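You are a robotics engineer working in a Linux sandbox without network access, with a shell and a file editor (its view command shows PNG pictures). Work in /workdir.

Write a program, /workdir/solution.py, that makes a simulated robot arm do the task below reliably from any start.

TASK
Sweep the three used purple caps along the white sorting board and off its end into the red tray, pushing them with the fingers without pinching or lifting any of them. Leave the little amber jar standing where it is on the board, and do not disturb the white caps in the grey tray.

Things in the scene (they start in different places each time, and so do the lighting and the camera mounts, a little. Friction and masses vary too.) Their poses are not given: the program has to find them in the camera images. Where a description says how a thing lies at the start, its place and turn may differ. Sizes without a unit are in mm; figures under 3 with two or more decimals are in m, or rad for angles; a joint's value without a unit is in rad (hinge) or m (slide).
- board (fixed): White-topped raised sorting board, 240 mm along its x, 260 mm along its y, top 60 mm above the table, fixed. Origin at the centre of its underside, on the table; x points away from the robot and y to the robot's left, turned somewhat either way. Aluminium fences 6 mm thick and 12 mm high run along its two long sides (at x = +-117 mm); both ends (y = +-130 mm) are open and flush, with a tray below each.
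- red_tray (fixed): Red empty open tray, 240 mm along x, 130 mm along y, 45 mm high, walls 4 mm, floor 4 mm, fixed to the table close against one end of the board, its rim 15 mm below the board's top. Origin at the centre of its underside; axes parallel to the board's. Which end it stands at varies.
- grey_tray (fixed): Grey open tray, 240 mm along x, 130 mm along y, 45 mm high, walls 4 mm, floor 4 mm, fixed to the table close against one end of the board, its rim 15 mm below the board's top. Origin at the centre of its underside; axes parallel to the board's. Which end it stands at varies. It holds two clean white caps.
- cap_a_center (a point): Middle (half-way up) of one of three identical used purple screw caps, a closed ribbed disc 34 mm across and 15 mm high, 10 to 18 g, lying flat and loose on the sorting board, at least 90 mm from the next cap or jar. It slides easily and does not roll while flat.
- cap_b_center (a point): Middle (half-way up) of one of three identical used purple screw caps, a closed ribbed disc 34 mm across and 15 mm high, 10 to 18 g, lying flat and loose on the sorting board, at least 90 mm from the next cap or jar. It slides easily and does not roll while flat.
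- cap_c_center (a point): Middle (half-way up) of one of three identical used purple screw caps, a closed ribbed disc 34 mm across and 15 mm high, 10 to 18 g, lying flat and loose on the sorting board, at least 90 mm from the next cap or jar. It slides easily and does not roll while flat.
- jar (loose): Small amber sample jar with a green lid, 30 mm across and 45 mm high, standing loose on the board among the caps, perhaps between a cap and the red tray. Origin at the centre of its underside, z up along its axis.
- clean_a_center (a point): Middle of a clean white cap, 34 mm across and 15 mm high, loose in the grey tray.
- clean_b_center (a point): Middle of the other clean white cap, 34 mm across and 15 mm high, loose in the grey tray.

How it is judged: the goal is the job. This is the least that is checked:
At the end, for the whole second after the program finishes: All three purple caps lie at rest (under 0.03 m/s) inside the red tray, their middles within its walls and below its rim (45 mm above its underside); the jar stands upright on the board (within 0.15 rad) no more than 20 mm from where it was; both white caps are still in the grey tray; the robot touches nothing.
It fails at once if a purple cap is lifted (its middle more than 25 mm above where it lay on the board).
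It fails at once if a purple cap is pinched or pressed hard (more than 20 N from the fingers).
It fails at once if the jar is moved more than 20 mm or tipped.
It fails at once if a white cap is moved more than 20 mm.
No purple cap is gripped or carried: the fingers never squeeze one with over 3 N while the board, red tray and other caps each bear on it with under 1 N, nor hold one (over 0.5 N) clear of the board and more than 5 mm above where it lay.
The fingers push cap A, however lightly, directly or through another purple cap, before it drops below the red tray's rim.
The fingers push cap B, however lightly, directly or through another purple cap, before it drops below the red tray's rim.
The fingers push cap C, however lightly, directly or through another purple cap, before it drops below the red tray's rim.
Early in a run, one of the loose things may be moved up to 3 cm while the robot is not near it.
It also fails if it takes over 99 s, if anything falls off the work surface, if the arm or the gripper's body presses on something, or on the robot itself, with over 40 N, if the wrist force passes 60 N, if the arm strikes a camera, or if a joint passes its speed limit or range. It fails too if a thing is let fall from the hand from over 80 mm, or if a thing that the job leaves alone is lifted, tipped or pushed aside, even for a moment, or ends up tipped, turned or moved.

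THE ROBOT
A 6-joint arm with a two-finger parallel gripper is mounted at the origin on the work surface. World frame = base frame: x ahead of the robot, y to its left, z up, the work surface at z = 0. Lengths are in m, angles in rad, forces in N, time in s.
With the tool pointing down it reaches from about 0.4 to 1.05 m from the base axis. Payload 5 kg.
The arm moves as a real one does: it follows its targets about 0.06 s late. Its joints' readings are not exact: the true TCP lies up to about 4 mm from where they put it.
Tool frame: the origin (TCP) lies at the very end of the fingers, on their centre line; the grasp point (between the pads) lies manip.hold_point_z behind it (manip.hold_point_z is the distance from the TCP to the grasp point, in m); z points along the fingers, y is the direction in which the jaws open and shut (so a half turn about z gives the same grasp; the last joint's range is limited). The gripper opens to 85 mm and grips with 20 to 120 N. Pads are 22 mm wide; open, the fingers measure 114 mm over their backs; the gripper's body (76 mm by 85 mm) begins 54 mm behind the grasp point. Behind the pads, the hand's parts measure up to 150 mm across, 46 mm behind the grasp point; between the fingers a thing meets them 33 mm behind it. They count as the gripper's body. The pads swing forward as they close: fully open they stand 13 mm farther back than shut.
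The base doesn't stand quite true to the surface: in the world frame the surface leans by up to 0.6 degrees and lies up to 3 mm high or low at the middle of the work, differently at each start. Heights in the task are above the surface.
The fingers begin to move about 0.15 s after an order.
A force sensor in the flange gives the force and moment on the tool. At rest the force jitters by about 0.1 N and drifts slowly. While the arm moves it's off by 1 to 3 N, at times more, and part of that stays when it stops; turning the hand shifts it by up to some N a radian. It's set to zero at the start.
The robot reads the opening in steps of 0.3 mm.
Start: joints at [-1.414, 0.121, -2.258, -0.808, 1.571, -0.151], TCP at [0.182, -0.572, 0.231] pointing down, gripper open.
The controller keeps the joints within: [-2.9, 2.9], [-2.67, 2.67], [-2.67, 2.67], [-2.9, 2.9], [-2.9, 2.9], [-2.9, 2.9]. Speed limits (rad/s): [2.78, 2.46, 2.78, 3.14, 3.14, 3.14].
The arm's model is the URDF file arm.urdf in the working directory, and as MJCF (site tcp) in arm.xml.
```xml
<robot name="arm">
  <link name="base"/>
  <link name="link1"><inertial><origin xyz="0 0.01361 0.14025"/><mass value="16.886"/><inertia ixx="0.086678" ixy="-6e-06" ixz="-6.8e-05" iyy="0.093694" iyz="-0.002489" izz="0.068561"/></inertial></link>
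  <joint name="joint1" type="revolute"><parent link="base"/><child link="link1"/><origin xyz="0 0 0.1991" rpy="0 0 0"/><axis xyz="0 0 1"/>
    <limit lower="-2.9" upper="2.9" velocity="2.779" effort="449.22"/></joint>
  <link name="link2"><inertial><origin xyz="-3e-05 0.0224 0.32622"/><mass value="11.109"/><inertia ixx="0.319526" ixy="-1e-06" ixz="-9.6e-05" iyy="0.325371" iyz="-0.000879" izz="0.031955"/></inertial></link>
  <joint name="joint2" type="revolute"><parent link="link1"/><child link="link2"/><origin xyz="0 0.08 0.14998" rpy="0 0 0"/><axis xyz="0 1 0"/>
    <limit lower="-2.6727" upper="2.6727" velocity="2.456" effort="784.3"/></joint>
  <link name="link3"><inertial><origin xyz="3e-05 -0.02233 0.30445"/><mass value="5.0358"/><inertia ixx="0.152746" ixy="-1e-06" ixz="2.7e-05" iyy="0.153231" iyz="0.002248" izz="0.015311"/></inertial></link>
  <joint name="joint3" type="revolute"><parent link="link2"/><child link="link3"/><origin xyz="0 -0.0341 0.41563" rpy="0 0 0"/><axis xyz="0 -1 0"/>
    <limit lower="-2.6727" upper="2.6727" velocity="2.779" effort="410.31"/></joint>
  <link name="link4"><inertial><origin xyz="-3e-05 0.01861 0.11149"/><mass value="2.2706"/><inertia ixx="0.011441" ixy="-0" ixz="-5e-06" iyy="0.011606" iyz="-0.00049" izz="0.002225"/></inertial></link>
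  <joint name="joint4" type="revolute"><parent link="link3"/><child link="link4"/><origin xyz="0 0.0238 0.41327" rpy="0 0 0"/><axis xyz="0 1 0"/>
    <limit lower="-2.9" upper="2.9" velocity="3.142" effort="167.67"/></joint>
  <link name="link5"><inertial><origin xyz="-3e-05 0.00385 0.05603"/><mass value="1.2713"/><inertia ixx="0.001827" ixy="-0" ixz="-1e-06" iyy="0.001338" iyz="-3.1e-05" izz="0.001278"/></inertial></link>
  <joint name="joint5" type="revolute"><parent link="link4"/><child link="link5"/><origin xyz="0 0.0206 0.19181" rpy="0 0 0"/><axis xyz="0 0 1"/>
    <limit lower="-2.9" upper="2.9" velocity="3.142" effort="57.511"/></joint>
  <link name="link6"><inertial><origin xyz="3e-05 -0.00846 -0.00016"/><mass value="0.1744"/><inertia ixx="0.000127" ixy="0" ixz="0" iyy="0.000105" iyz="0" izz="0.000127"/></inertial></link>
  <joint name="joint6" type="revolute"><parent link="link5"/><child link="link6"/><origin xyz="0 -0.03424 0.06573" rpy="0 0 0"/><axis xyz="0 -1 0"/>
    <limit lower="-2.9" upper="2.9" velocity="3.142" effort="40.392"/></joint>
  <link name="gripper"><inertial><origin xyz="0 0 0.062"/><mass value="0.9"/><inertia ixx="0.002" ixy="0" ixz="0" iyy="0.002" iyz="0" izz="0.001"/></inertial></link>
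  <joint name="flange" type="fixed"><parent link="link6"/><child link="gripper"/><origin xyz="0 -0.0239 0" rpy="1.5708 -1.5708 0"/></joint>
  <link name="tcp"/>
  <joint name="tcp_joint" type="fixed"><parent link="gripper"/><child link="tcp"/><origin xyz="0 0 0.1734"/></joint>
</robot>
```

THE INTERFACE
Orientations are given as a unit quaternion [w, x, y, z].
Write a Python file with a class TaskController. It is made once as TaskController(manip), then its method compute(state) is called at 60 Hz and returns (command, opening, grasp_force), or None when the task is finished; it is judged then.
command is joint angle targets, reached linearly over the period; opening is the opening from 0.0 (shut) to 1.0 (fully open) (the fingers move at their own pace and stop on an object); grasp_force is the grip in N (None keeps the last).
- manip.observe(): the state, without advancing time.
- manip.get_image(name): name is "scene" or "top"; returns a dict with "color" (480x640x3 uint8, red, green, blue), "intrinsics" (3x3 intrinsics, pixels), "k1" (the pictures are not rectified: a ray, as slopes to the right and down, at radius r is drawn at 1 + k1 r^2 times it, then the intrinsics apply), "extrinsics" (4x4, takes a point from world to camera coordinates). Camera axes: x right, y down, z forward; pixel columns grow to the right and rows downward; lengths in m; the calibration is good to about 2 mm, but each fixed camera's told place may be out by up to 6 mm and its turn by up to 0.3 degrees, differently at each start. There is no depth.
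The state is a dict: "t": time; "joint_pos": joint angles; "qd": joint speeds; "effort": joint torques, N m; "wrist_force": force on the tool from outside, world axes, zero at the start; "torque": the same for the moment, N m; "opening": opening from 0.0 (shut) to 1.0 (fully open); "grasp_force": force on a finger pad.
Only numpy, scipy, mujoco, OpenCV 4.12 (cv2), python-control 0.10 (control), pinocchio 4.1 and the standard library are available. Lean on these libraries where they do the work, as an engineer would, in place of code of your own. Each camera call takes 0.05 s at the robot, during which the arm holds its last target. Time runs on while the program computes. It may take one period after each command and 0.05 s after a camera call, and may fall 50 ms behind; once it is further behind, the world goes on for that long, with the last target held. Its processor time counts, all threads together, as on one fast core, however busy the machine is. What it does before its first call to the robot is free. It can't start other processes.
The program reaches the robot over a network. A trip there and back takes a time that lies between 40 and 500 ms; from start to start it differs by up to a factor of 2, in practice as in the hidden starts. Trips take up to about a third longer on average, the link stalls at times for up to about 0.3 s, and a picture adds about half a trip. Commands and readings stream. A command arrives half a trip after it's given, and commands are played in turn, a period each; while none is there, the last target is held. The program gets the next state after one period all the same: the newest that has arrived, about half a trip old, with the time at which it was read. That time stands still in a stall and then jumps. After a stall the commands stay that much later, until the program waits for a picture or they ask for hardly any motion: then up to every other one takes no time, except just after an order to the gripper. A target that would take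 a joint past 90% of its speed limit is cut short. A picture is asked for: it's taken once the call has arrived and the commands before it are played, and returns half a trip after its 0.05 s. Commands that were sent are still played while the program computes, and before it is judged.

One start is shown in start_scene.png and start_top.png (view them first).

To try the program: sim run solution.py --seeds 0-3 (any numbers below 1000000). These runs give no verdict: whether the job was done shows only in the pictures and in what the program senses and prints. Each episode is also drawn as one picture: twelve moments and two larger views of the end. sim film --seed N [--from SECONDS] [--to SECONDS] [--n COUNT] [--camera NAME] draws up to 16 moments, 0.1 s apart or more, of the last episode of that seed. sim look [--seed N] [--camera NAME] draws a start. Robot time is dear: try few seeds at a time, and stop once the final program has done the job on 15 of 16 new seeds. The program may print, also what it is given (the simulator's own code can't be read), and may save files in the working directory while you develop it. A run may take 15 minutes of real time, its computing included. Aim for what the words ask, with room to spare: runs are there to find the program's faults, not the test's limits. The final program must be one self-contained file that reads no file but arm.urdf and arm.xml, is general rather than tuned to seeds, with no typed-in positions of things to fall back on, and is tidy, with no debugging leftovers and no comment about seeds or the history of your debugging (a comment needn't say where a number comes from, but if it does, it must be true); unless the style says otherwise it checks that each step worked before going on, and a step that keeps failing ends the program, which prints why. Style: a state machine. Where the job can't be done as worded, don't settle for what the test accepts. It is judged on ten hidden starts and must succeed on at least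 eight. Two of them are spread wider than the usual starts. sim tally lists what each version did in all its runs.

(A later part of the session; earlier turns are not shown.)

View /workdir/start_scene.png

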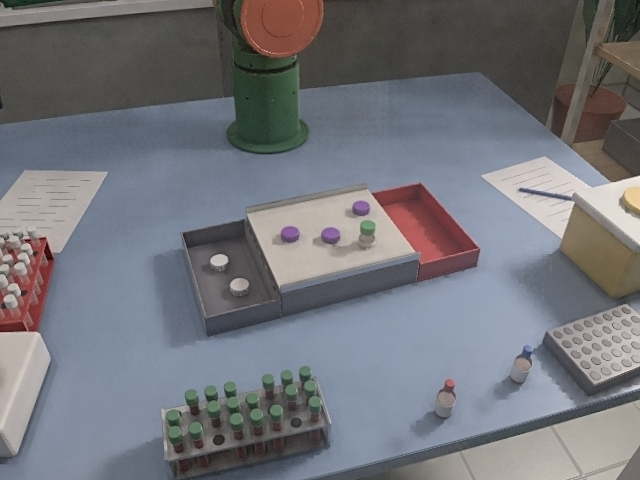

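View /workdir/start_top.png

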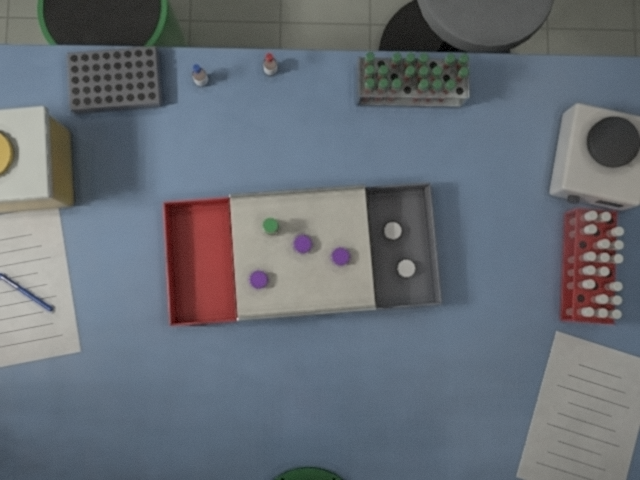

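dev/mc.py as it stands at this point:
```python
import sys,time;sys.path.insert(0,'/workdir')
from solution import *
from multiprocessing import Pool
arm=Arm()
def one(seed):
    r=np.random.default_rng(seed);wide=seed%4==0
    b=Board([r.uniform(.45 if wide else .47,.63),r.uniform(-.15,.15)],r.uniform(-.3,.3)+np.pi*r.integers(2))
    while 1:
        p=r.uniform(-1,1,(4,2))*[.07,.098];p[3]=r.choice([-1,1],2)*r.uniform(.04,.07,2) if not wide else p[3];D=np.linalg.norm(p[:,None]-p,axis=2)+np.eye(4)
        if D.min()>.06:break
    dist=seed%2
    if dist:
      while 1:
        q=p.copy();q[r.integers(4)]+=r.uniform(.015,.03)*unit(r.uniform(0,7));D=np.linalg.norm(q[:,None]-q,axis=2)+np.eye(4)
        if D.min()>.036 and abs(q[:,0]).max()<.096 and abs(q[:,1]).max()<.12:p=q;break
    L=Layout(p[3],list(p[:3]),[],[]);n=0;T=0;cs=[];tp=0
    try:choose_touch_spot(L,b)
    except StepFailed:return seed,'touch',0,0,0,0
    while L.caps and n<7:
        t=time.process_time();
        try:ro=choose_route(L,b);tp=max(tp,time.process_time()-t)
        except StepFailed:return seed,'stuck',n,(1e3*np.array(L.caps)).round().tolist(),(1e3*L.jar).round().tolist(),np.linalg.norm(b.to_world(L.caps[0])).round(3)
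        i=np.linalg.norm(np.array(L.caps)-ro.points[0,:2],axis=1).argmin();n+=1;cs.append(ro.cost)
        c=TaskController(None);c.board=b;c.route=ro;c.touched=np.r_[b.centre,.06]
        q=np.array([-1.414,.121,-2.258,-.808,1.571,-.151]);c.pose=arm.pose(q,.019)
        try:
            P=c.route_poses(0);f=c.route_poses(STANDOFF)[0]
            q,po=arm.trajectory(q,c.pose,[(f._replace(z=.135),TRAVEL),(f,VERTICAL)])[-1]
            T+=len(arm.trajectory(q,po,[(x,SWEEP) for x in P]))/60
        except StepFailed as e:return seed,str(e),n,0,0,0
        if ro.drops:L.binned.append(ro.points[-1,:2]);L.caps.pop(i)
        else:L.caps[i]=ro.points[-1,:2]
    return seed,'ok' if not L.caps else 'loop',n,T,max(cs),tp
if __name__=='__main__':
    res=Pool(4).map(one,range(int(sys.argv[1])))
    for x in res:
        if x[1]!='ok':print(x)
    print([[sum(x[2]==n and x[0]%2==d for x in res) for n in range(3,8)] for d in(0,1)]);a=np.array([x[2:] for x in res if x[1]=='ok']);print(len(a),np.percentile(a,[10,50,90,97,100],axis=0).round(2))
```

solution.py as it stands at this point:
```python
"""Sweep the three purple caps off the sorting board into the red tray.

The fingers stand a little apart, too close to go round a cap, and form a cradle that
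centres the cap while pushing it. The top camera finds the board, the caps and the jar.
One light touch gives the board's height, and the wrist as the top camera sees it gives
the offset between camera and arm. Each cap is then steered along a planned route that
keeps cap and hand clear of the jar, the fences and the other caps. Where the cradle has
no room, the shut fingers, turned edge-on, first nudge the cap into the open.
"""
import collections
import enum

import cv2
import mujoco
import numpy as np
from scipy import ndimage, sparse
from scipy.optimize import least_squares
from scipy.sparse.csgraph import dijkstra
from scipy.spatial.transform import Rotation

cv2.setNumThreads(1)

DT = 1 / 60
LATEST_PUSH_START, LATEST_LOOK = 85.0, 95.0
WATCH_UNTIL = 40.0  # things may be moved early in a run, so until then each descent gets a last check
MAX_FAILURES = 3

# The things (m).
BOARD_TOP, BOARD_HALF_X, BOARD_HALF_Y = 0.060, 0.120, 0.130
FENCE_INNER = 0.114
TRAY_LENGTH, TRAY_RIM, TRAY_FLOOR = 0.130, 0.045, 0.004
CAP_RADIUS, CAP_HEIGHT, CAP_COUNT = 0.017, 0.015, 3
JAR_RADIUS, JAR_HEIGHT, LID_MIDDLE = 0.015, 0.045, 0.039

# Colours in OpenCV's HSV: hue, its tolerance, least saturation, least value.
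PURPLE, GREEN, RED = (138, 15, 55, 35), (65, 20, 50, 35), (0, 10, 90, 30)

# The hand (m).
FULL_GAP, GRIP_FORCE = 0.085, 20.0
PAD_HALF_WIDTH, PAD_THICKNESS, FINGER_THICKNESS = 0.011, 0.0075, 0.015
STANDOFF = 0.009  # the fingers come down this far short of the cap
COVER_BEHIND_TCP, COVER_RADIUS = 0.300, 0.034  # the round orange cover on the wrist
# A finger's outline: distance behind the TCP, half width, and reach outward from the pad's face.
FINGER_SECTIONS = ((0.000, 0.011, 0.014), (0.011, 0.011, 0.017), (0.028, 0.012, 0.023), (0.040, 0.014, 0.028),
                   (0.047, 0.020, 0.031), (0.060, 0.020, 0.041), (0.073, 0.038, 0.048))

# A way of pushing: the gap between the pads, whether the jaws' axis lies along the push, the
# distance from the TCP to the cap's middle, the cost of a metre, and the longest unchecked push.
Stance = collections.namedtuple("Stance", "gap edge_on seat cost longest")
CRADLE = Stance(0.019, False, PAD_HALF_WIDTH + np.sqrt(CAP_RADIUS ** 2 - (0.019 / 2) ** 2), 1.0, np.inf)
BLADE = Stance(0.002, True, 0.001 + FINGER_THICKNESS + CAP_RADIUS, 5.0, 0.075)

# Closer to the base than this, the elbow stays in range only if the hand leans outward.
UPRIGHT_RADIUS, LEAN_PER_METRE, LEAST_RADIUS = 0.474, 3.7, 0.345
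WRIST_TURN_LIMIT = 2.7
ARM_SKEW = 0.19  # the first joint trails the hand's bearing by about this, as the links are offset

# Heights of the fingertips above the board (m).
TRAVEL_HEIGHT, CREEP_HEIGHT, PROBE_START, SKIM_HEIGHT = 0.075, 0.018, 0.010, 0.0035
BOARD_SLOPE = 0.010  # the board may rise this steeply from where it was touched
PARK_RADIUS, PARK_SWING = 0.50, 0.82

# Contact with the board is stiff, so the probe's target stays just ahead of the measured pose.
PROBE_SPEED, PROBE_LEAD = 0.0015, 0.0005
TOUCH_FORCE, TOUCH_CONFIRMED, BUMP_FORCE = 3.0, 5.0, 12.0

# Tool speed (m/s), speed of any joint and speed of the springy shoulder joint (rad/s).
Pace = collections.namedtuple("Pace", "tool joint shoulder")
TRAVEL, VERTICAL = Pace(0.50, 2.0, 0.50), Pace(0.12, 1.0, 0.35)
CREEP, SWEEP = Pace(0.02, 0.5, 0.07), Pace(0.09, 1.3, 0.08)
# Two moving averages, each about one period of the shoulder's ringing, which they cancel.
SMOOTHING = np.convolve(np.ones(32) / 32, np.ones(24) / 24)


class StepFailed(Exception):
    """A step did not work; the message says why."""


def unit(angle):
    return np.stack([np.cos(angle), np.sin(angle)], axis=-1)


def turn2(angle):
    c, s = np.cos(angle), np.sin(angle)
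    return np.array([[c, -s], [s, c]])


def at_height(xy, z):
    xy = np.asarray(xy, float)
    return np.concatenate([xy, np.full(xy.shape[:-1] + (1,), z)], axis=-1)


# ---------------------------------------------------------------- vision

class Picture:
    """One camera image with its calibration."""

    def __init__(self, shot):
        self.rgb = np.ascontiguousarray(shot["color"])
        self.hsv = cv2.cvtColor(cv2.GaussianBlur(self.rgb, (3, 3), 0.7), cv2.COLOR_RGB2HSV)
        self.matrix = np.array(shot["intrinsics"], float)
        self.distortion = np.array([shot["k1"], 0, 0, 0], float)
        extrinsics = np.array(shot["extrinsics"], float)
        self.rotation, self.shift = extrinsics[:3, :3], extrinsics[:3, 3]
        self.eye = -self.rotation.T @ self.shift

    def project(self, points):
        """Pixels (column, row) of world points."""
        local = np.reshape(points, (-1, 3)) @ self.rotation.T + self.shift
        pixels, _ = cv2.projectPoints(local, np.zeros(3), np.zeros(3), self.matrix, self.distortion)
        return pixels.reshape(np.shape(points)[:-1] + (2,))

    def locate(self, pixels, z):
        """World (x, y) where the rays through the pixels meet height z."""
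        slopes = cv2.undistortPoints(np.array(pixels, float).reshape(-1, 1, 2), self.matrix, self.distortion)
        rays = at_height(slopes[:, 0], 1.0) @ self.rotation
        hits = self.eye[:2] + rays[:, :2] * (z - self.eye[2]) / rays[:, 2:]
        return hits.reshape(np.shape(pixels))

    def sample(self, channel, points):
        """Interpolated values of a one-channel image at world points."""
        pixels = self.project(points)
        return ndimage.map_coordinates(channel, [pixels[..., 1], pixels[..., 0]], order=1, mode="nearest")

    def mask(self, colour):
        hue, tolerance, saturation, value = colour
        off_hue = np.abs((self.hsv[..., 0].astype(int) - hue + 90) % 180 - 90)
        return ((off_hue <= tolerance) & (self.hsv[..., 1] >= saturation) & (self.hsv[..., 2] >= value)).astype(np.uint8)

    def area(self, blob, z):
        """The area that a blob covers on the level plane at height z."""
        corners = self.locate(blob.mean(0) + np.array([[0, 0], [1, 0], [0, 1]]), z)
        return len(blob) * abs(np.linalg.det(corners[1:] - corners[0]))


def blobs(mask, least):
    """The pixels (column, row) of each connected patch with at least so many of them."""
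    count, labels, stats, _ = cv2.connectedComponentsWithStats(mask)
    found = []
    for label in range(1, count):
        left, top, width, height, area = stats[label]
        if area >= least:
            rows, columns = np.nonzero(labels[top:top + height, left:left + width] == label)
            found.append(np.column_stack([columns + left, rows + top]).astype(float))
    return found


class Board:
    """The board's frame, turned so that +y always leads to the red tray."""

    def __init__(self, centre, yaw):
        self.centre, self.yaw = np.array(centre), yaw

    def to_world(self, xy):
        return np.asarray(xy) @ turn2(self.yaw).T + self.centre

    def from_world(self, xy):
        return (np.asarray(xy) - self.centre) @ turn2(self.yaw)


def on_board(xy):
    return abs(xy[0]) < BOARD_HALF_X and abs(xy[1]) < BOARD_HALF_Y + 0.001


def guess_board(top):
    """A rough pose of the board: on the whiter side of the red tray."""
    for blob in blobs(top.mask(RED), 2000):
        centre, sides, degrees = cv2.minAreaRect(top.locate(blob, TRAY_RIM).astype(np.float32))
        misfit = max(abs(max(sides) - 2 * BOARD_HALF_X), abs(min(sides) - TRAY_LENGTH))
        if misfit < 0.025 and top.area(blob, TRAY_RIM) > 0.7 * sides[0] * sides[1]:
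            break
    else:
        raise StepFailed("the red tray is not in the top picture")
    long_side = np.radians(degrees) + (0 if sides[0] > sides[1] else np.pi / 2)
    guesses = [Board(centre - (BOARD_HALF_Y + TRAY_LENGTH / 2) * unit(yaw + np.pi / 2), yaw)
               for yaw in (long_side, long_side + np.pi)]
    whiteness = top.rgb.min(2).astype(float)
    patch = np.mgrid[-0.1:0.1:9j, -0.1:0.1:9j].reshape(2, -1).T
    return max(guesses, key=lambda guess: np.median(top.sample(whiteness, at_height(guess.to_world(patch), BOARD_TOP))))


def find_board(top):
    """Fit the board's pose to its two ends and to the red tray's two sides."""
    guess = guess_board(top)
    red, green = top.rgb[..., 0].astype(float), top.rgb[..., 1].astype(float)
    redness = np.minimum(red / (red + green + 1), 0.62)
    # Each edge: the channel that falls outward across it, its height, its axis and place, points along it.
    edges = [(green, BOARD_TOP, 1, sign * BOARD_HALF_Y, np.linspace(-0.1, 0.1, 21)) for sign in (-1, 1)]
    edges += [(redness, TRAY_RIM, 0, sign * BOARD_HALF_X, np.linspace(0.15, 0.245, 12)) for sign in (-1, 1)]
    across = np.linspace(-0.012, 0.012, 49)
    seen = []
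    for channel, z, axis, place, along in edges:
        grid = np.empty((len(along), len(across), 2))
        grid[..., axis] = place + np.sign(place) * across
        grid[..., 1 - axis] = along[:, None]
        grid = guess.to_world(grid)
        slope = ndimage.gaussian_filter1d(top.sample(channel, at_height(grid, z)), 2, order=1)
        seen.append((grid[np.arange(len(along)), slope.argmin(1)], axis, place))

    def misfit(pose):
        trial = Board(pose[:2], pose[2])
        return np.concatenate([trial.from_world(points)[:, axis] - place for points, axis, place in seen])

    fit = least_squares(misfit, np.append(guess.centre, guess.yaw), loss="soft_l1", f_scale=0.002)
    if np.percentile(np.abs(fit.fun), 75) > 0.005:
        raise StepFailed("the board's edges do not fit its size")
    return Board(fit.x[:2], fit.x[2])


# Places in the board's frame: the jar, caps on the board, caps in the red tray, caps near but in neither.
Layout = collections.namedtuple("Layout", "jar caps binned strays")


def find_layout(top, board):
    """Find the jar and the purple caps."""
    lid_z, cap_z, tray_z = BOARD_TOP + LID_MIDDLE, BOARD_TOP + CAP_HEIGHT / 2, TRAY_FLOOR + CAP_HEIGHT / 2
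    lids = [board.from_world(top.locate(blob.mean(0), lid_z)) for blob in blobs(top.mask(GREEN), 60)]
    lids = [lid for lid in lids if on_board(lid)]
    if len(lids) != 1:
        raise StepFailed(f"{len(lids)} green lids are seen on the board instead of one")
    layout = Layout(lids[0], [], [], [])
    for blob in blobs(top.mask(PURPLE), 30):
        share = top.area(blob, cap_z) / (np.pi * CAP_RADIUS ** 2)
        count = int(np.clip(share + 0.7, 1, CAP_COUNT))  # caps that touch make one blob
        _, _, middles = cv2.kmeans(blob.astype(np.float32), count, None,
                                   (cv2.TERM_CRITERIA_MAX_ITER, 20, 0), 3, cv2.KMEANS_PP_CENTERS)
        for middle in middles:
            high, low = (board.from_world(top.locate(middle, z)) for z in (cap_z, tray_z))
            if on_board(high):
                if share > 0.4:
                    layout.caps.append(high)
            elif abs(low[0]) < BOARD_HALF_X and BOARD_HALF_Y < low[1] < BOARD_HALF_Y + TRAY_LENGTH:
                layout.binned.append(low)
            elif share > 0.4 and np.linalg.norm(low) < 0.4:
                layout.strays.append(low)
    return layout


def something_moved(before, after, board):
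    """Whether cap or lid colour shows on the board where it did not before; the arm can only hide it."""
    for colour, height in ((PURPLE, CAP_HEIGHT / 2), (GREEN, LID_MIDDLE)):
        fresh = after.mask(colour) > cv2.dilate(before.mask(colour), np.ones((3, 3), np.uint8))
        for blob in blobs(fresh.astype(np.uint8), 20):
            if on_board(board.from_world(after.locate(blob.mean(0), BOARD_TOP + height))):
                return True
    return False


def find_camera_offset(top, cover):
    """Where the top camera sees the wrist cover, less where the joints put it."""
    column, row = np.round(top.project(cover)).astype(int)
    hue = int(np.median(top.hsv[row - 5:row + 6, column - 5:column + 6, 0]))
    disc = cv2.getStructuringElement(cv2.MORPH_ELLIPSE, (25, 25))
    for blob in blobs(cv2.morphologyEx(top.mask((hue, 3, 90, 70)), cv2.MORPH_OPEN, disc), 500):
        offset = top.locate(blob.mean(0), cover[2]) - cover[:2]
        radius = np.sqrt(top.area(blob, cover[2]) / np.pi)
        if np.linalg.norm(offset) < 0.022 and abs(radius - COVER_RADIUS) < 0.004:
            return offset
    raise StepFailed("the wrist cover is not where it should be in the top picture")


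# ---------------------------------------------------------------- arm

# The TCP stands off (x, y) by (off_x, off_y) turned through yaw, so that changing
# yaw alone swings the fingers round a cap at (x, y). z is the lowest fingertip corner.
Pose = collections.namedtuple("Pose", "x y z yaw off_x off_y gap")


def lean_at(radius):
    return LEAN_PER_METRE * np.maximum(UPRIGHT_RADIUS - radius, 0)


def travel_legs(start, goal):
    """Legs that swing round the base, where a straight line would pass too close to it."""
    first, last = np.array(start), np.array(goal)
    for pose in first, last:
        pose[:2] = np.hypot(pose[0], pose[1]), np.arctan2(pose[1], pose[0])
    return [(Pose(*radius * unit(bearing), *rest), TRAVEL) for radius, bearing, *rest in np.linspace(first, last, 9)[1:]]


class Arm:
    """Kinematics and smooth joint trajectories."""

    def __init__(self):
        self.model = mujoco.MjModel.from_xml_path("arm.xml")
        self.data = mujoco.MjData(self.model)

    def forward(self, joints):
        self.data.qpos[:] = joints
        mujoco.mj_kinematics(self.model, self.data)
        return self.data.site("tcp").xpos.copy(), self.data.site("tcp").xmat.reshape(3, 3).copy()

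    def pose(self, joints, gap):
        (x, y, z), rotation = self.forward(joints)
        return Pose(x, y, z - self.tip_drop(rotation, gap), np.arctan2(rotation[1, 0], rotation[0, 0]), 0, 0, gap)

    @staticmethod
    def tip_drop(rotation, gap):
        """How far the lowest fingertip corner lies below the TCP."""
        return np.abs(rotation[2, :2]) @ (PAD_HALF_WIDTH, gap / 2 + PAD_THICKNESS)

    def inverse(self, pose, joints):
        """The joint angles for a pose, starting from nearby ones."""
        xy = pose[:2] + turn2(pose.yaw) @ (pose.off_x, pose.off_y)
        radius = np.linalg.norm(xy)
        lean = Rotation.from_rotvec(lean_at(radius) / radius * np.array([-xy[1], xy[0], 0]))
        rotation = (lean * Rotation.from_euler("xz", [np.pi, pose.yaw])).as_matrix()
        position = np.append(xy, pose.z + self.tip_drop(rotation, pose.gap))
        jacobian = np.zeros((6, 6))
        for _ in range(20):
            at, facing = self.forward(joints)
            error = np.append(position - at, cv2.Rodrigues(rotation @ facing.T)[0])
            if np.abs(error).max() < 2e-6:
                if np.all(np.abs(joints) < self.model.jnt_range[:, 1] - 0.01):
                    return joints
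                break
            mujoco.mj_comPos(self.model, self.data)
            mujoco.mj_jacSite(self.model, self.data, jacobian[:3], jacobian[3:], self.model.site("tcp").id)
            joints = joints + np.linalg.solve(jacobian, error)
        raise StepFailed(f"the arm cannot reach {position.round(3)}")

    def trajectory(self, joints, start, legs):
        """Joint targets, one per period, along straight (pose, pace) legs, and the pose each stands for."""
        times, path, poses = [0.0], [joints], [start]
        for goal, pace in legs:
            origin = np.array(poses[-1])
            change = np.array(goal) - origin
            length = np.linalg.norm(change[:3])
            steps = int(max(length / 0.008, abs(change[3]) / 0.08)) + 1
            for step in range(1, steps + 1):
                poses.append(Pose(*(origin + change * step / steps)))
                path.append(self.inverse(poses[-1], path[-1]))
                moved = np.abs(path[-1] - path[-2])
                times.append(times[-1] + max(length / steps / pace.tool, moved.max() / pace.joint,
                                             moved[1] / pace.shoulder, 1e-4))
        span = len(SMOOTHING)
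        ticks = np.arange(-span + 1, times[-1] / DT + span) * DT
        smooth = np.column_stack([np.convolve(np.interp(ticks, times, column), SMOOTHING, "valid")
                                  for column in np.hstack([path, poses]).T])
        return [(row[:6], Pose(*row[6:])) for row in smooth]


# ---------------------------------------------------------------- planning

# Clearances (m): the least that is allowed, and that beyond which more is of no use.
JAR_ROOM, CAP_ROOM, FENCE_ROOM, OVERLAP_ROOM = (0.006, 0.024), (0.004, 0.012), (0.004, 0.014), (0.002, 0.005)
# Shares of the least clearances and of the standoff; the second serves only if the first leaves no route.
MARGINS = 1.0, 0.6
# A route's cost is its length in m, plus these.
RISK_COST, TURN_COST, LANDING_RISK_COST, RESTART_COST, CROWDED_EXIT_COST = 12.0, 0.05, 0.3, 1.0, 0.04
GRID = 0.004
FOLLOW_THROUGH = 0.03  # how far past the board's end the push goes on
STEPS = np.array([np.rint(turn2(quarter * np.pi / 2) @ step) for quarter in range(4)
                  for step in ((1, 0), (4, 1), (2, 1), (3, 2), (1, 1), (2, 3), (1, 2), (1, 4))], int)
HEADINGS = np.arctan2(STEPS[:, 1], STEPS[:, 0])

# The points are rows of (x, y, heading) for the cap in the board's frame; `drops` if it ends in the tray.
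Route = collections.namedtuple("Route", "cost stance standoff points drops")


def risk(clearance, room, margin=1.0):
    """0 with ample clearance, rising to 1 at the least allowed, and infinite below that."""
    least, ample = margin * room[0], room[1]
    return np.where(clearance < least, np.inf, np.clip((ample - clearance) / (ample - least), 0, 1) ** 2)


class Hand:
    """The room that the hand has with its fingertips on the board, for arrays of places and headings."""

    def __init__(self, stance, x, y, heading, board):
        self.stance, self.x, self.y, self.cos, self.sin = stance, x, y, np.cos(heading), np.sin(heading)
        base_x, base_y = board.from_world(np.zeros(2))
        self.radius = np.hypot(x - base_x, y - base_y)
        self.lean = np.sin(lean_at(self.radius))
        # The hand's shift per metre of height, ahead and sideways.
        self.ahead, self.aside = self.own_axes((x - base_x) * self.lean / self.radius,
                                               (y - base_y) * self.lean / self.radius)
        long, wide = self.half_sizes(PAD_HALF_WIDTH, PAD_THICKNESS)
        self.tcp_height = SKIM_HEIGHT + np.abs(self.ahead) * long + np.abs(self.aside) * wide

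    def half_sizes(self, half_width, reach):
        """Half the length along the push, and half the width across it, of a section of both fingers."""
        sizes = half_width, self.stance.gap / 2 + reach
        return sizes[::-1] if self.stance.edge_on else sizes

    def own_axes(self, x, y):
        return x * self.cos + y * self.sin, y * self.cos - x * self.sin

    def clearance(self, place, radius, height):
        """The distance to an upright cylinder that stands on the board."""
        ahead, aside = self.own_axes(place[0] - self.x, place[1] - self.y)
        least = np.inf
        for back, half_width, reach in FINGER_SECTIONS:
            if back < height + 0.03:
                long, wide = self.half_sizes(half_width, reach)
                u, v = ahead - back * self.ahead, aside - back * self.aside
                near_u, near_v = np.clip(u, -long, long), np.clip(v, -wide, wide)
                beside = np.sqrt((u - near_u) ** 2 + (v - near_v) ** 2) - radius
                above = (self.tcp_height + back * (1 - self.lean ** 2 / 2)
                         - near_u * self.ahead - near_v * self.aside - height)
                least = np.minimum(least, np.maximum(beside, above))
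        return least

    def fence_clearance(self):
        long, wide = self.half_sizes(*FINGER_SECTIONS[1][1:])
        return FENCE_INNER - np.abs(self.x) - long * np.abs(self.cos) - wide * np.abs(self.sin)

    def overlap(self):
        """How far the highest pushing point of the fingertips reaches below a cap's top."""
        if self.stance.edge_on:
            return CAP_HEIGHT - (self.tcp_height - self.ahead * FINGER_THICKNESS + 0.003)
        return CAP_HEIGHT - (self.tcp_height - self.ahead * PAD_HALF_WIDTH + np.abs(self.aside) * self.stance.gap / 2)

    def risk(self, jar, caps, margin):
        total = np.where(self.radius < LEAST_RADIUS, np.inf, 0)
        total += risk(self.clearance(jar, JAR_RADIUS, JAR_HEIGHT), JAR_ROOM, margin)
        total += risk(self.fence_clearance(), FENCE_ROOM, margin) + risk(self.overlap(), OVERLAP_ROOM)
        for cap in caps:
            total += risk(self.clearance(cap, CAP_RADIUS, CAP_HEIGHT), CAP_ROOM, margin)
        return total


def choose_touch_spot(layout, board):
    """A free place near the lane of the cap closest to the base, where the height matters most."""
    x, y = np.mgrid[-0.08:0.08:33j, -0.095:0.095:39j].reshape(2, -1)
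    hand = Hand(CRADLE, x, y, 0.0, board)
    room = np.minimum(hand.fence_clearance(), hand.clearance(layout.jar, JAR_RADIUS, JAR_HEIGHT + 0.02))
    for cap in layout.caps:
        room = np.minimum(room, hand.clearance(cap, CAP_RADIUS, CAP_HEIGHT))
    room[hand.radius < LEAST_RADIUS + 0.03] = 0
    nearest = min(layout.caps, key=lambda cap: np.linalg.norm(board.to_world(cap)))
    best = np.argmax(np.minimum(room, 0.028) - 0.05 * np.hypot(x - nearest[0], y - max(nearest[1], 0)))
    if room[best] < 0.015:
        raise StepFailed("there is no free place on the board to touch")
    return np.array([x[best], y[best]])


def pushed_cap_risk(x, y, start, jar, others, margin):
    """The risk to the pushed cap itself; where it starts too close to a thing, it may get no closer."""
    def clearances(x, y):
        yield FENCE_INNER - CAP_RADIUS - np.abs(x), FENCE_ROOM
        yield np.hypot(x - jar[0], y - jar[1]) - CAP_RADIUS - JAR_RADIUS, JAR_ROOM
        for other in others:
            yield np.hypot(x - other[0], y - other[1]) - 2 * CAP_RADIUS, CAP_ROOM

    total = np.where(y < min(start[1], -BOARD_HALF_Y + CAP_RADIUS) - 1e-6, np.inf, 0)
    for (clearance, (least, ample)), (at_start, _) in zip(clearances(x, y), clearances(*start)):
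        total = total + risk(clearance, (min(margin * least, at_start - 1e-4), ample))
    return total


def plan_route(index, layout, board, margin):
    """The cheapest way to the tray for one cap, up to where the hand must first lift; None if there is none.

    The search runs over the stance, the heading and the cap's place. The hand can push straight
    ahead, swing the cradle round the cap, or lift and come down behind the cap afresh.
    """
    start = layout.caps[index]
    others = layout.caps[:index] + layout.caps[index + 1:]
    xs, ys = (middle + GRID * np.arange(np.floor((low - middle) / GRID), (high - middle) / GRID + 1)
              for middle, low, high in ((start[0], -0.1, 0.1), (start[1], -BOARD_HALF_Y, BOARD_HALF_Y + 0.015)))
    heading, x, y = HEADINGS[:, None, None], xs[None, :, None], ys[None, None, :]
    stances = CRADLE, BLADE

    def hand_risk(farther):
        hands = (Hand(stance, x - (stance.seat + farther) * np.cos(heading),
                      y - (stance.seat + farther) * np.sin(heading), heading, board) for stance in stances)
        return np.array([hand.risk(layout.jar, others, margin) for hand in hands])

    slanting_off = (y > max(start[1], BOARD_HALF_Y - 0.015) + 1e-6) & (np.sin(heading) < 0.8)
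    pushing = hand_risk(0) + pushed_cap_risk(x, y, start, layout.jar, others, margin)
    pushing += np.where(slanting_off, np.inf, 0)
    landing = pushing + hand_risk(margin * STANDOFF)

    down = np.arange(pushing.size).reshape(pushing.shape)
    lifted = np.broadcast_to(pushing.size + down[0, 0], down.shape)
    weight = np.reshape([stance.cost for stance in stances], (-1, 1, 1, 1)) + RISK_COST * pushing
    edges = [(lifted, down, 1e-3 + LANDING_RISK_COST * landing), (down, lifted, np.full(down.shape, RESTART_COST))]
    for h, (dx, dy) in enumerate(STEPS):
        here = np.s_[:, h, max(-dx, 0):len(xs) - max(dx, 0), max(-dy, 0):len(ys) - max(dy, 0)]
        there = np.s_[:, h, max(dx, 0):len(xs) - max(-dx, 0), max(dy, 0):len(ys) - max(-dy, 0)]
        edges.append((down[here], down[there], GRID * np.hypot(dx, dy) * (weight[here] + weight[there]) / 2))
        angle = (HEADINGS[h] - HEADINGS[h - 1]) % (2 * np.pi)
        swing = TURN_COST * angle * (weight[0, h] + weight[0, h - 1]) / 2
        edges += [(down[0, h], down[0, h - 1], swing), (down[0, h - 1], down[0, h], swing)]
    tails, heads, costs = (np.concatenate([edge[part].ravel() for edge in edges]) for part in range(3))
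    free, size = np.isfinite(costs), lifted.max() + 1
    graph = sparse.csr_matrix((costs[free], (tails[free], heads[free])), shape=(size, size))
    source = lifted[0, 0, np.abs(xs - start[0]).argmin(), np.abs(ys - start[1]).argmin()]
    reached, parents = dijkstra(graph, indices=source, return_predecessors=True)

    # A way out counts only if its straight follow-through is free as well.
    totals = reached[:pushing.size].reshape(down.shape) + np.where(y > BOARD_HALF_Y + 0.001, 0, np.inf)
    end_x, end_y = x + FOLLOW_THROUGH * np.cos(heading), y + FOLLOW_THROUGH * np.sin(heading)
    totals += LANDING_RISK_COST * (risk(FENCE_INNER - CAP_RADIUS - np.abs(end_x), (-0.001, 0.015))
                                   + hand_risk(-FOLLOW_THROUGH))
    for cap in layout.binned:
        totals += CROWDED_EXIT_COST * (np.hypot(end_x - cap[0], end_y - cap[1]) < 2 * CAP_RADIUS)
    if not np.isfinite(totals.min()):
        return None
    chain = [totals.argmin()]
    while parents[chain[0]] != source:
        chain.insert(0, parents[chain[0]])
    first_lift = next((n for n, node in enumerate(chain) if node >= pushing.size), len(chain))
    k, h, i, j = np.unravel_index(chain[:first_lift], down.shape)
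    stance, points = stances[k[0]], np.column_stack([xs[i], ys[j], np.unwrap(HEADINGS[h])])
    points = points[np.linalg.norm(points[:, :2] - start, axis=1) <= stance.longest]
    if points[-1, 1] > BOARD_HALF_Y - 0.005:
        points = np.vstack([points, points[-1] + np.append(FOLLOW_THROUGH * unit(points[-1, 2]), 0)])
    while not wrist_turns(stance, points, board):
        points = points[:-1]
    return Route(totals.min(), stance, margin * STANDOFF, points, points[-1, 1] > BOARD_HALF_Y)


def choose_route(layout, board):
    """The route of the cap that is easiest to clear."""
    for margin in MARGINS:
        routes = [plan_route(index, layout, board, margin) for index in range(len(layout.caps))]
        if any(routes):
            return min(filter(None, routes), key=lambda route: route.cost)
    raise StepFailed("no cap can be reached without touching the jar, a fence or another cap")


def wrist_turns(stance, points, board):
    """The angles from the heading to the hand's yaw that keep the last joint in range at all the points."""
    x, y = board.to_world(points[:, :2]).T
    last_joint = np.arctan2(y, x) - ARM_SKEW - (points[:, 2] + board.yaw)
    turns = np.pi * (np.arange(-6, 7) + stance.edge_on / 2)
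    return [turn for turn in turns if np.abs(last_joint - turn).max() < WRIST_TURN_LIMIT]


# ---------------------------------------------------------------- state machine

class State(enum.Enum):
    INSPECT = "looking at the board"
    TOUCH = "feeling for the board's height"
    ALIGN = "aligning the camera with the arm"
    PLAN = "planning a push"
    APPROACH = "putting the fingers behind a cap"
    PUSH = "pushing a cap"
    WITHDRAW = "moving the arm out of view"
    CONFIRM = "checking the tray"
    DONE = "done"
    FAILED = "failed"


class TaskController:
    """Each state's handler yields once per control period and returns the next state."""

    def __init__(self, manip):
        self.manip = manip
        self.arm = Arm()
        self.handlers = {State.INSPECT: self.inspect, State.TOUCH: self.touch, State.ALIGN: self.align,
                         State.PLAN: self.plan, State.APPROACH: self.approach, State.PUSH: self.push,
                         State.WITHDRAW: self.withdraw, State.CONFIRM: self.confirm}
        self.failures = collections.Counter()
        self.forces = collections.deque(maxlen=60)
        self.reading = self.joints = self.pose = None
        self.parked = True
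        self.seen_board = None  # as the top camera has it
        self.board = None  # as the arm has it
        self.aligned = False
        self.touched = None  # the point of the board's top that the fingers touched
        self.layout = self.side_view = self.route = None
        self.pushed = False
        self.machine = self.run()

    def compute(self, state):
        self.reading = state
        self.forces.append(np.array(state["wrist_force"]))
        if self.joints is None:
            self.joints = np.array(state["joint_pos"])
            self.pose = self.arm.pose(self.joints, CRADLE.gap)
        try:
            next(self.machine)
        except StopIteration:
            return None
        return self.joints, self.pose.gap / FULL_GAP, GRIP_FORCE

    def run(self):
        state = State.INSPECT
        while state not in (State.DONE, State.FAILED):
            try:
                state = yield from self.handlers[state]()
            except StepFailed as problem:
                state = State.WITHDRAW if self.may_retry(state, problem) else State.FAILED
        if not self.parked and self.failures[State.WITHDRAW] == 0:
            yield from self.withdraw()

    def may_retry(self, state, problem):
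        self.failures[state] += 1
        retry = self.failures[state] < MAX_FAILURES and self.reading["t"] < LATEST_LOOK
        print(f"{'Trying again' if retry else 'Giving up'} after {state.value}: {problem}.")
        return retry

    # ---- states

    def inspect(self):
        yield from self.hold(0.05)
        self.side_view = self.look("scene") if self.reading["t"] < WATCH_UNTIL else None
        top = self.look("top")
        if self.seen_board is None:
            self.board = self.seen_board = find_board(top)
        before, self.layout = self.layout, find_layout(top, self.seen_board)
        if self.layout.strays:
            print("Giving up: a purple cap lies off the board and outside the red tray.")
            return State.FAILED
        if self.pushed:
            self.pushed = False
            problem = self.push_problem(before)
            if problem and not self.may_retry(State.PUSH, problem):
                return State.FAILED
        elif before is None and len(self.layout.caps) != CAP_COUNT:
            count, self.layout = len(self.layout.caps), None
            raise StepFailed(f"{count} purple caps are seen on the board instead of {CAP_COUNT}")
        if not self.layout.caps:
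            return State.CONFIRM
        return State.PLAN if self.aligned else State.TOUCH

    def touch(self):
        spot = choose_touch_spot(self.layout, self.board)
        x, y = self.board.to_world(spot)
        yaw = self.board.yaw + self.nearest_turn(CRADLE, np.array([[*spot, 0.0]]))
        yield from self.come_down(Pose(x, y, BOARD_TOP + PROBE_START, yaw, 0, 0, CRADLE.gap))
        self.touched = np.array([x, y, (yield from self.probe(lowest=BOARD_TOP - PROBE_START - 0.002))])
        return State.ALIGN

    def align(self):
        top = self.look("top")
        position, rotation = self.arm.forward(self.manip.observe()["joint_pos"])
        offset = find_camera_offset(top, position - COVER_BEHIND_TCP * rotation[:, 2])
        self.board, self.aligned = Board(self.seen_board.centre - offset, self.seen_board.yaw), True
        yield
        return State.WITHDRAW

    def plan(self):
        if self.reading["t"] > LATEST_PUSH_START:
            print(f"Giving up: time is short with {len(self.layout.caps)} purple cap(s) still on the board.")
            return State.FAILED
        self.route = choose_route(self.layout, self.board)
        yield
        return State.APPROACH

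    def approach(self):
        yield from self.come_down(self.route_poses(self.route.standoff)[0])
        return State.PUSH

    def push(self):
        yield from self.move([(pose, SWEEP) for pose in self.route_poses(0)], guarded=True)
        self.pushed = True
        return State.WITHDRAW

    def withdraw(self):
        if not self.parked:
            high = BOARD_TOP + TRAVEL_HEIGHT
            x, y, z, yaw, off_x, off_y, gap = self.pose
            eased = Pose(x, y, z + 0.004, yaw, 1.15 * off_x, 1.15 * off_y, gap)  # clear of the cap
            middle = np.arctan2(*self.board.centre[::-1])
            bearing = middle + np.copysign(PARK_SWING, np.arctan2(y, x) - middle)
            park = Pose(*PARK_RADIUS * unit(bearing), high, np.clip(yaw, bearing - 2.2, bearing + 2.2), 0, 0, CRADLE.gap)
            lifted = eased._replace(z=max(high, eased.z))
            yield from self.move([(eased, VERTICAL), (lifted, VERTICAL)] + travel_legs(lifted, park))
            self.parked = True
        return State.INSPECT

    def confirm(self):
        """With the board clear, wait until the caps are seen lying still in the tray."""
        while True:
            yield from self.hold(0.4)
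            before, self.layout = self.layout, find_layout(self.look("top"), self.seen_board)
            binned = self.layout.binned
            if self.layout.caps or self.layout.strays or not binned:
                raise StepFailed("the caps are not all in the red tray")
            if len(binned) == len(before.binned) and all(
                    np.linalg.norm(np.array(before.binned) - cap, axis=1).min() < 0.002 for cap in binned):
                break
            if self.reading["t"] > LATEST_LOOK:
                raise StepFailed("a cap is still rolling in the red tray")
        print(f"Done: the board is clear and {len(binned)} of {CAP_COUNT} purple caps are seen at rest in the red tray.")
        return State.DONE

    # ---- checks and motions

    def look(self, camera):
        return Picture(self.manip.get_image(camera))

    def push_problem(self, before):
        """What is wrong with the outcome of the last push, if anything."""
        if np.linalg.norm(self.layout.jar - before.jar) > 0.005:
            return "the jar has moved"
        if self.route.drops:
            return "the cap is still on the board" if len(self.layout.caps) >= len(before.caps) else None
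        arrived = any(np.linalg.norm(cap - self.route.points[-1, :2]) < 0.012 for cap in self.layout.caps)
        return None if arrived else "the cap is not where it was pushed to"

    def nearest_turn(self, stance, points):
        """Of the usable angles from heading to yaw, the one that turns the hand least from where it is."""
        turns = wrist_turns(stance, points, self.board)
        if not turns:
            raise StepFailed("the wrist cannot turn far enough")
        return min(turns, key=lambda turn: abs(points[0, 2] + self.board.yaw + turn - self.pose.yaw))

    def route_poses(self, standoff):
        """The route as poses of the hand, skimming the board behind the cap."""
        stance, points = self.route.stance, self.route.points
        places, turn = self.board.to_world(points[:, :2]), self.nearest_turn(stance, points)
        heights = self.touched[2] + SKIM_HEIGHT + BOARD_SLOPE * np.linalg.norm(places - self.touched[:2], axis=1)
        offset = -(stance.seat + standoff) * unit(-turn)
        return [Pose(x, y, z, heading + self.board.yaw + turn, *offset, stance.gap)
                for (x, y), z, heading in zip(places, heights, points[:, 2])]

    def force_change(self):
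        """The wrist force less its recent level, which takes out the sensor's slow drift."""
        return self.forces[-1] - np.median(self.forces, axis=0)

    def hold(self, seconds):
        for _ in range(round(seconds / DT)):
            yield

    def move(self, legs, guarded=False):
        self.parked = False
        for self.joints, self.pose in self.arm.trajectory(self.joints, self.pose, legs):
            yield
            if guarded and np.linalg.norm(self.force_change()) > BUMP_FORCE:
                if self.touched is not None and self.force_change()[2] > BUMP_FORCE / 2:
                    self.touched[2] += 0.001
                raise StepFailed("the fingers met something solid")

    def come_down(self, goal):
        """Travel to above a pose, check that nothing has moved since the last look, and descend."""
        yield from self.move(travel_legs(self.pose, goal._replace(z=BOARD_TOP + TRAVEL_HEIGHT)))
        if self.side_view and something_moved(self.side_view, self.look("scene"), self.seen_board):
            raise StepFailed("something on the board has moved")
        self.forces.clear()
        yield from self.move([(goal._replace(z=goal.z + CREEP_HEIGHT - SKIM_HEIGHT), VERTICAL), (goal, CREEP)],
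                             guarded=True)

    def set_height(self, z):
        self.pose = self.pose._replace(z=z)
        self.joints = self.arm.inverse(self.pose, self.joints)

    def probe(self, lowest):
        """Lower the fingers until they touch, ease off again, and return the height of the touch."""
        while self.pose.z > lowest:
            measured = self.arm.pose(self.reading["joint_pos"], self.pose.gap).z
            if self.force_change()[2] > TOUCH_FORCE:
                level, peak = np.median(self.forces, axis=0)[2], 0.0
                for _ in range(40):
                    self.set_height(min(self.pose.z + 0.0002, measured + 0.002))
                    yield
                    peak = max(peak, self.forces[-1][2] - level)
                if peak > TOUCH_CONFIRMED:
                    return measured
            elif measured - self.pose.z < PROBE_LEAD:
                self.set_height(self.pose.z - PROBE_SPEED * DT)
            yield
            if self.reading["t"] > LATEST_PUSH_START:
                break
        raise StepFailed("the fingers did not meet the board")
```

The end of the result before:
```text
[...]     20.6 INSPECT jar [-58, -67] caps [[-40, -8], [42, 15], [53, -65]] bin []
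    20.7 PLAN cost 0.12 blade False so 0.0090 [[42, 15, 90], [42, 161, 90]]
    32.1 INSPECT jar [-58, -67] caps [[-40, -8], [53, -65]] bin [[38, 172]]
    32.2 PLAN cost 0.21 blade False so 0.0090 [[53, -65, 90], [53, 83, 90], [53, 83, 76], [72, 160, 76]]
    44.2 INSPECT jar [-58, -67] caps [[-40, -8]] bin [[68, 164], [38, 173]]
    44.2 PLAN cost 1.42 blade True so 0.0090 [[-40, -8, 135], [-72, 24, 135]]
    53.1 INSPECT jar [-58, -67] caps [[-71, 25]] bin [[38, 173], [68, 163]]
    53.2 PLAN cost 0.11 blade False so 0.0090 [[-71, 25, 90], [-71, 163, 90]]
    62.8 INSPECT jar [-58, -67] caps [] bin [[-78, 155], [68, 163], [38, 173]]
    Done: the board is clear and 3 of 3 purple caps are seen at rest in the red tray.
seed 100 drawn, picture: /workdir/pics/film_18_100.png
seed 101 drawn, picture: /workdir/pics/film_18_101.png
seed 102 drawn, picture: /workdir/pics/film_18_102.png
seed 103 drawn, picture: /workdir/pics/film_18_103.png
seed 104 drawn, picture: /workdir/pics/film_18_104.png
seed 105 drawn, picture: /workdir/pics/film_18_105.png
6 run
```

```bash
cd /workdir; python - <<'E'
s=open('solution.py').read()
def rep(a,b,n=1):
    global s
    assert s.count(a)==n,(a,s.count(a)); s=s.replace(a,b)
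i=s.index("    def probe(")
s=s[:i]+'''    def probe(self, lowest):
        """Lower the fingers until they touch, ease off again, and return the height of the touch.

        A touch counts if the force goes on rising while the commands under way are played,
        or if it is felt a second time at the same height.
        """
        upward, faint_touch = collections.deque(maxlen=240), np.inf
        while self.pose.z > lowest and self.reading["t"] < LATEST_PUSH_START:
            measured = self.arm.pose(self.reading["joint_pos"], self.pose.gap).z
            upward.append(self.forces[-1][2])
            level = np.median(upward)
            if upward[-1] - level > TOUCH_FORCE:
                peak = level
                for _ in range(40):
                    self.set_height(min(self.pose.z + 0.0002, measured + 0.002))
                    yield
                    peak = max(peak, self.forces[-1][2])
                if peak - level > TOUCH_CONFIRMED or abs(measured - faint_touch) < 0.0005:
                    return measured
                faint_touch = measured
                yield from self.hold(0.5)
            elif measured - self.pose.z < PROBE_LEAD:
                self.set_height(self.pose.z - PROBE_SPEED * DT)
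            yield
        raise StepFailed("the fingers did not meet the board")
'''
rep("np.hypot(end_x - cap[0], end_y - cap[1])","np.hypot(x - cap[0], end_y - cap[1])")
rep('''        return ((off_hue <= tolerance) & (self.hsv[..., 1] >= saturation) & (self.hsv[..., 2] >= value)).astype(np.uint8)''','''        vivid = (self.hsv[..., 1] >= saturation) & (self.hsv[..., 2] >= value)
        return (vivid & (off_hue <= tolerance)).astype(np.uint8)''')
rep('''    return [(Pose(*radius * unit(bearing), *rest), TRAVEL) for radius, bearing, *rest in np.linspace(first, last, 9)[1:]]''','''    return [(Pose(*radius * unit(bearing), *rest), TRAVEL)
            for radius, bearing, *rest in np.linspace(first, last, 9)[1:]]''')
rep('''            park = Pose(*PARK_RADIUS * unit(bearing), high, np.clip(yaw, bearing - 2.2, bearing + 2.2), 0, 0, CRADLE.gap)
            lifted = eased._replace(z=max(high, eased.z))
''','''            park_yaw = np.clip(yaw, bearing - PARK_TURN, bearing + PARK_TURN)
            park = Pose(*PARK_RADIUS * unit(bearing), high, park_yaw, 0, 0, CRADLE.gap)
''')
rep("  # clear of the cap\n","  # clear of the cap\n            lifted = eased._replace(z=max(high, eased.z))\n")
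rep("PARK_RADIUS, PARK_SWING = 0.50, 0.82","\n# Out of the top camera's way: distance from the base, bearing from the board, greatest turn of the hand.\nPARK_RADIUS, PARK_SWING, PARK_TURN = 0.50, 0.82, 2.2")
rep("the board is clear and {len(binned)} of {CAP_COUNT} purple caps are seen at rest in the red tray.","the board is clear; {len(binned)} of {CAP_COUNT} purple caps are seen at rest in the red tray.")
rep('''        if not self.parked and self.failures[State.WITHDRAW] == 0:
            yield from self.withdraw()''','''        if self.failures[State.WITHDRAW] == 0:
            yield from self.withdraw()''')
open('solution.py','w').write(s)
m=open('dev/mc.py').read()
m=m.replace("[(f._replace(z=.135),TRAVEL),(f,VERTICAL)]","travel_legs(c.pose,f._replace(z=.135))+[(f,VERTICAL)]")
m=m.replace("T+=len(arm.trajectory(q,po,[(x,SWEEP) for x in P]))/60","tr=arm.trajectory(q,po,[(x,SWEEP) for x in P]);T+=len(tr)/60;c.joints,c.pose=tr[-1];c.parked=False;p0=c.pose\n            for _ in c.withdraw():\n                assert c.pose.z>.112 or np.hypot(c.pose.x-p0.x,c.pose.y-p0.y)<.003,(c.pose,p0)")
open('dev/mc.py','w').write(m)
E
awk 'length>120{print FILENAME": "FNR": "length}' solution.py
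OMP_NUM_THREADS=1 OPENBLAS_NUM_THREADS=1 python dev/mc.py 400
python - <<'E'
import pickle,glob,sys;sys.path.insert(0,'.')
from solution import *
arm=Arm()
for f in glob.glob('dev/run_*.pkl'):
    log,ims,_,_=pickle.load(open(f,'rb'));ref=ims[0][3];b=find_board(Picture(ims[1][3]));P=Picture(ref);out=[]
    for col in(PURPLE,GREEN):
        bl=[x for x in blobs(P.mask(col),60) if on_board(b.from_world(P.locate(x.mean(0),.08)))][0].astype(int)
        im=ref['color'].copy();im[bl[:,1],bl[:,0]+5]=ref['color'][bl[:,1],bl[:,0]]
        out.append(something_moved(P,Picture(dict(ref,color=im)),b))
    a=[i for i in ims if i[2]=='ALIGN'][0];t=Picture(a[3]);p,R=arm.forward(a[4]);c=p-.3*R[:,2];col,row=t.project(c).round().astype(int)
    h=np.median(t.hsv[row-5:row+6,col-5:col+6].reshape(-1,3),0)
    m=cv2.morphologyEx(t.mask((int(h[0]),3,90,70)),cv2.MORPH_OPEN,cv2.getStructuringElement(cv2.MORPH_ELLIPSE,(25,25)))
    x=min(blobs(m,500),key=lambda x:np.linalg.norm(x.mean(0)-[col,row]))
    print(out,h,round(np.sqrt(t.area(x,c[2])/np.pi)*1e3,1))
E
```

```text
[True, True] [  7. 154. 192.] 34.4
[True, True] [  8. 153. 169.] 35.0
[True, True] [  8. 150. 191.] 34.1
[True, True] [  8. 152. 176.] 35.2
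[True, True] [  8. 146. 184.] 34.2
[True, True] [  7. 142. 191.] 34.7
[True, True] [  8. 152. 173.] 35.5
[True, True] [  7. 150. 196.] 34.4
[True, True] [  8. 153. 169.] 35.3
[True, True] [  7. 149. 197.] 34.4
[True, True] [  7. 143. 191.] 34.8
[True, True] [  7. 149. 173.] 34.7
multiprocessing.pool.RemoteTraceback: 
"""
Traceback (most recent call last):
  File "/workdir/dev/mc.py", line 31, in one
    assert c.pose.z>.112 or np.hypot(c.pose.x-p0.x,c.pose.y-p0.y)<.003,(c.pose,p0)
           ^^^^^^^^^^^^^^^^^^^^^^^^^^^^^^^^^^^^^^^^^^^^^^^^^^^^^^^^^^^
AssertionError: (Pose(x=np.float64(0.5492216647914157), y=np.float64(0.10781868232407643), z=np.float64(0.10804898022755864), yaw=np.float64(-1.8424515298692214), off_x=np.float64(0.028532812303504247), off_y=np.float64(-3.494261725815869e-18), gap=np.float64(0.018999999999999993)), Pose(x=np.float64(0.5505909688060138), y=np.float64(0.1049770882695084), z=np.float64(0.0652460824472574), yaw=np.float64(-1.8462122124331792), off_x=np.float64(0.02509787217987168), off_y=np.float64(-3.073602883048926e-18), gap=np.float64(0.018999999999999996)))
"""

The above exception was the direct cause of the following exception:

Traceback (most recent call last):
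  File "/workdir/dev/mc.py", line 37, in <module>
    res=Pool(4).map(one,range(int(sys.argv[1])))
AssertionError: (Pose(x=np.float64(0.5492216647914157), y=np.float64(0.10781868232407643), z=np.float64(0.10804898022755864), yaw=np.float64(-1.8424515298692214), off_x=np.float64(0.028532812303504247), off_y=np.float64(-3.494261725815869e-18), gap=np.float64(0.018999999999999993)), Pose(x=np.float64(0.5505909688060138), y=np.float64(0.1049770882695084), z=np.float64(0.0652460824472574), yaw=np.float64(-1.8462122124331792), off_x=np.float64(0.02509787217987168), off_y=np.float64(-3.073602883048926e-18), gap=np.float64(0.018999999999999996)))
```

```bash
cd /workdir; python - <<'E'
s=open('solution.py').read()
a='''            yield from self.move([(eased, VERTICAL), (lifted, VERTICAL)] + travel_legs(lifted, park))'''
b='''            # The slow end of the lift keeps the smoothed swing from starting below the jar's top.
            lift = [(eased, VERTICAL), (lifted._replace(z=lifted.z - 0.005), VERTICAL), (lifted, CREEP)]
            yield from self.move(lift + travel_legs(lifted, park))'''
assert a in s;open('solution.py','w').write(s.replace(a,b))
E
OMP_NUM_THREADS=1 OPENBLAS_NUM_THREADS=1 python dev/mc.py 400 && sim run solution.py --seeds 2000-2007
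```

```text
(171, 'stuck', 2, [[-90.0, -31.0]], [-56.0, 65.0], np.float64(0.399))
[[179, 20, 1, 0, 0], [165, 27, 5, 2, 0]]
399 [[ 3.    7.83  0.22  0.3 ]
 [ 3.   10.25  0.36  0.32]
 [ 4.   13.45  0.98  0.36]
 [ 4.   16.26  2.33  0.38]
 [ 6.   18.67  6.86  0.45]]
seed 2000: ran (63.18 s, 0.66 s of it while the program computed)
  peaks (forces smoothed over 0.04 s; joint_speed as a share of its limit): {'wrist_N': 18.11, 'joint_speed': 0.64}
  printed:
    Done: the board is clear; 3 of 3 purple caps are seen at rest in the red tray.
seed 2001: ran (69.83 s, 0.66 s of it while the program computed)
  peaks (forces smoothed over 0.04 s; joint_speed as a share of its limit): {'wrist_N': 13.89, 'joint_speed': 0.36}
  printed:
    Done: the board is clear; 2 of 3 purple caps are seen at rest in the red tray.
seed 2002: ran (66.9 s, 0.63 s of it while the program computed)
  peaks (forces smoothed over 0.04 s; joint_speed as a share of its limit): {'wrist_N': 20.96, 'joint_speed': 0.65}
  printed:
    Done: the board is clear; 3 of 3 purple caps are seen at rest in the red tray.
seed 2003: ran (65.68 s, 0.71 s of it while the program computed)
  peaks (forces smoothed over 0.04 s; joint_speed as a share of its limit): {'wrist_N': 19.16, 'joint_speed': 0.64}
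  printed:
    Done: the board is clear; 3 of 3 purple caps are seen at rest in the red tray.
seed 2004: ran (67.22 s, 0.65 s of it while the program computed)
  peaks (forces smoothed over 0.04 s; joint_speed as a share of its limit): {'wrist_N': 25.17, 'joint_speed': 0.43}
  printed:
    Done: the board is clear; 3 of 3 purple caps are seen at rest in the red tray.
seed 2005: ran (77.6 s, 0.73 s of it while the program computed)
  peaks (forces smoothed over 0.04 s; joint_speed as a share of its limit): {'wrist_N': 19.98, 'joint_speed': 0.65}
  printed:
    Done: the board is clear; 3 of 3 purple caps are seen at rest in the red tray.
seed 2006: ran (67.48 s, 0.68 s of it while the program computed)
  peaks (forces smoothed over 0.04 s; joint_speed as a share of its limit): {'wrist_N': 23.79, 'joint_speed': 0.38}
  printed:
    Done: the board is clear; 3 of 3 purple caps are seen at rest in the red tray.
seed 2007: ran (68.53 s, 0.65 s of it while the program computed)
  peaks (forces smoothed over 0.04 s; joint_speed as a share of its limit): {'wrist_N': 8.99, 'joint_speed': 0.64}
  printed:
    Done: the board is clear; 2 of 3 purple caps are seen at rest in the red tray.
seed 2000 drawn, picture: /workdir/pics/film_26_2000.png
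seed 2001 drawn, picture: /workdir/pics/film_26_2001.png
seed 2002 drawn, picture: /workdir/pics/film_26_2002.png
seed 2003 drawn, picture: /workdir/pics/film_26_2003.png
seed 2004 drawn, picture: /workdir/pics/film_26_2004.png
seed 2005 drawn, picture: /workdir/pics/film_26_2005.png
seed 2006 drawn, picture: /workdir/pics/film_26_2006.png
seed 2007 drawn, picture: /workdir/pics/film_26_2007.png
8 run
```

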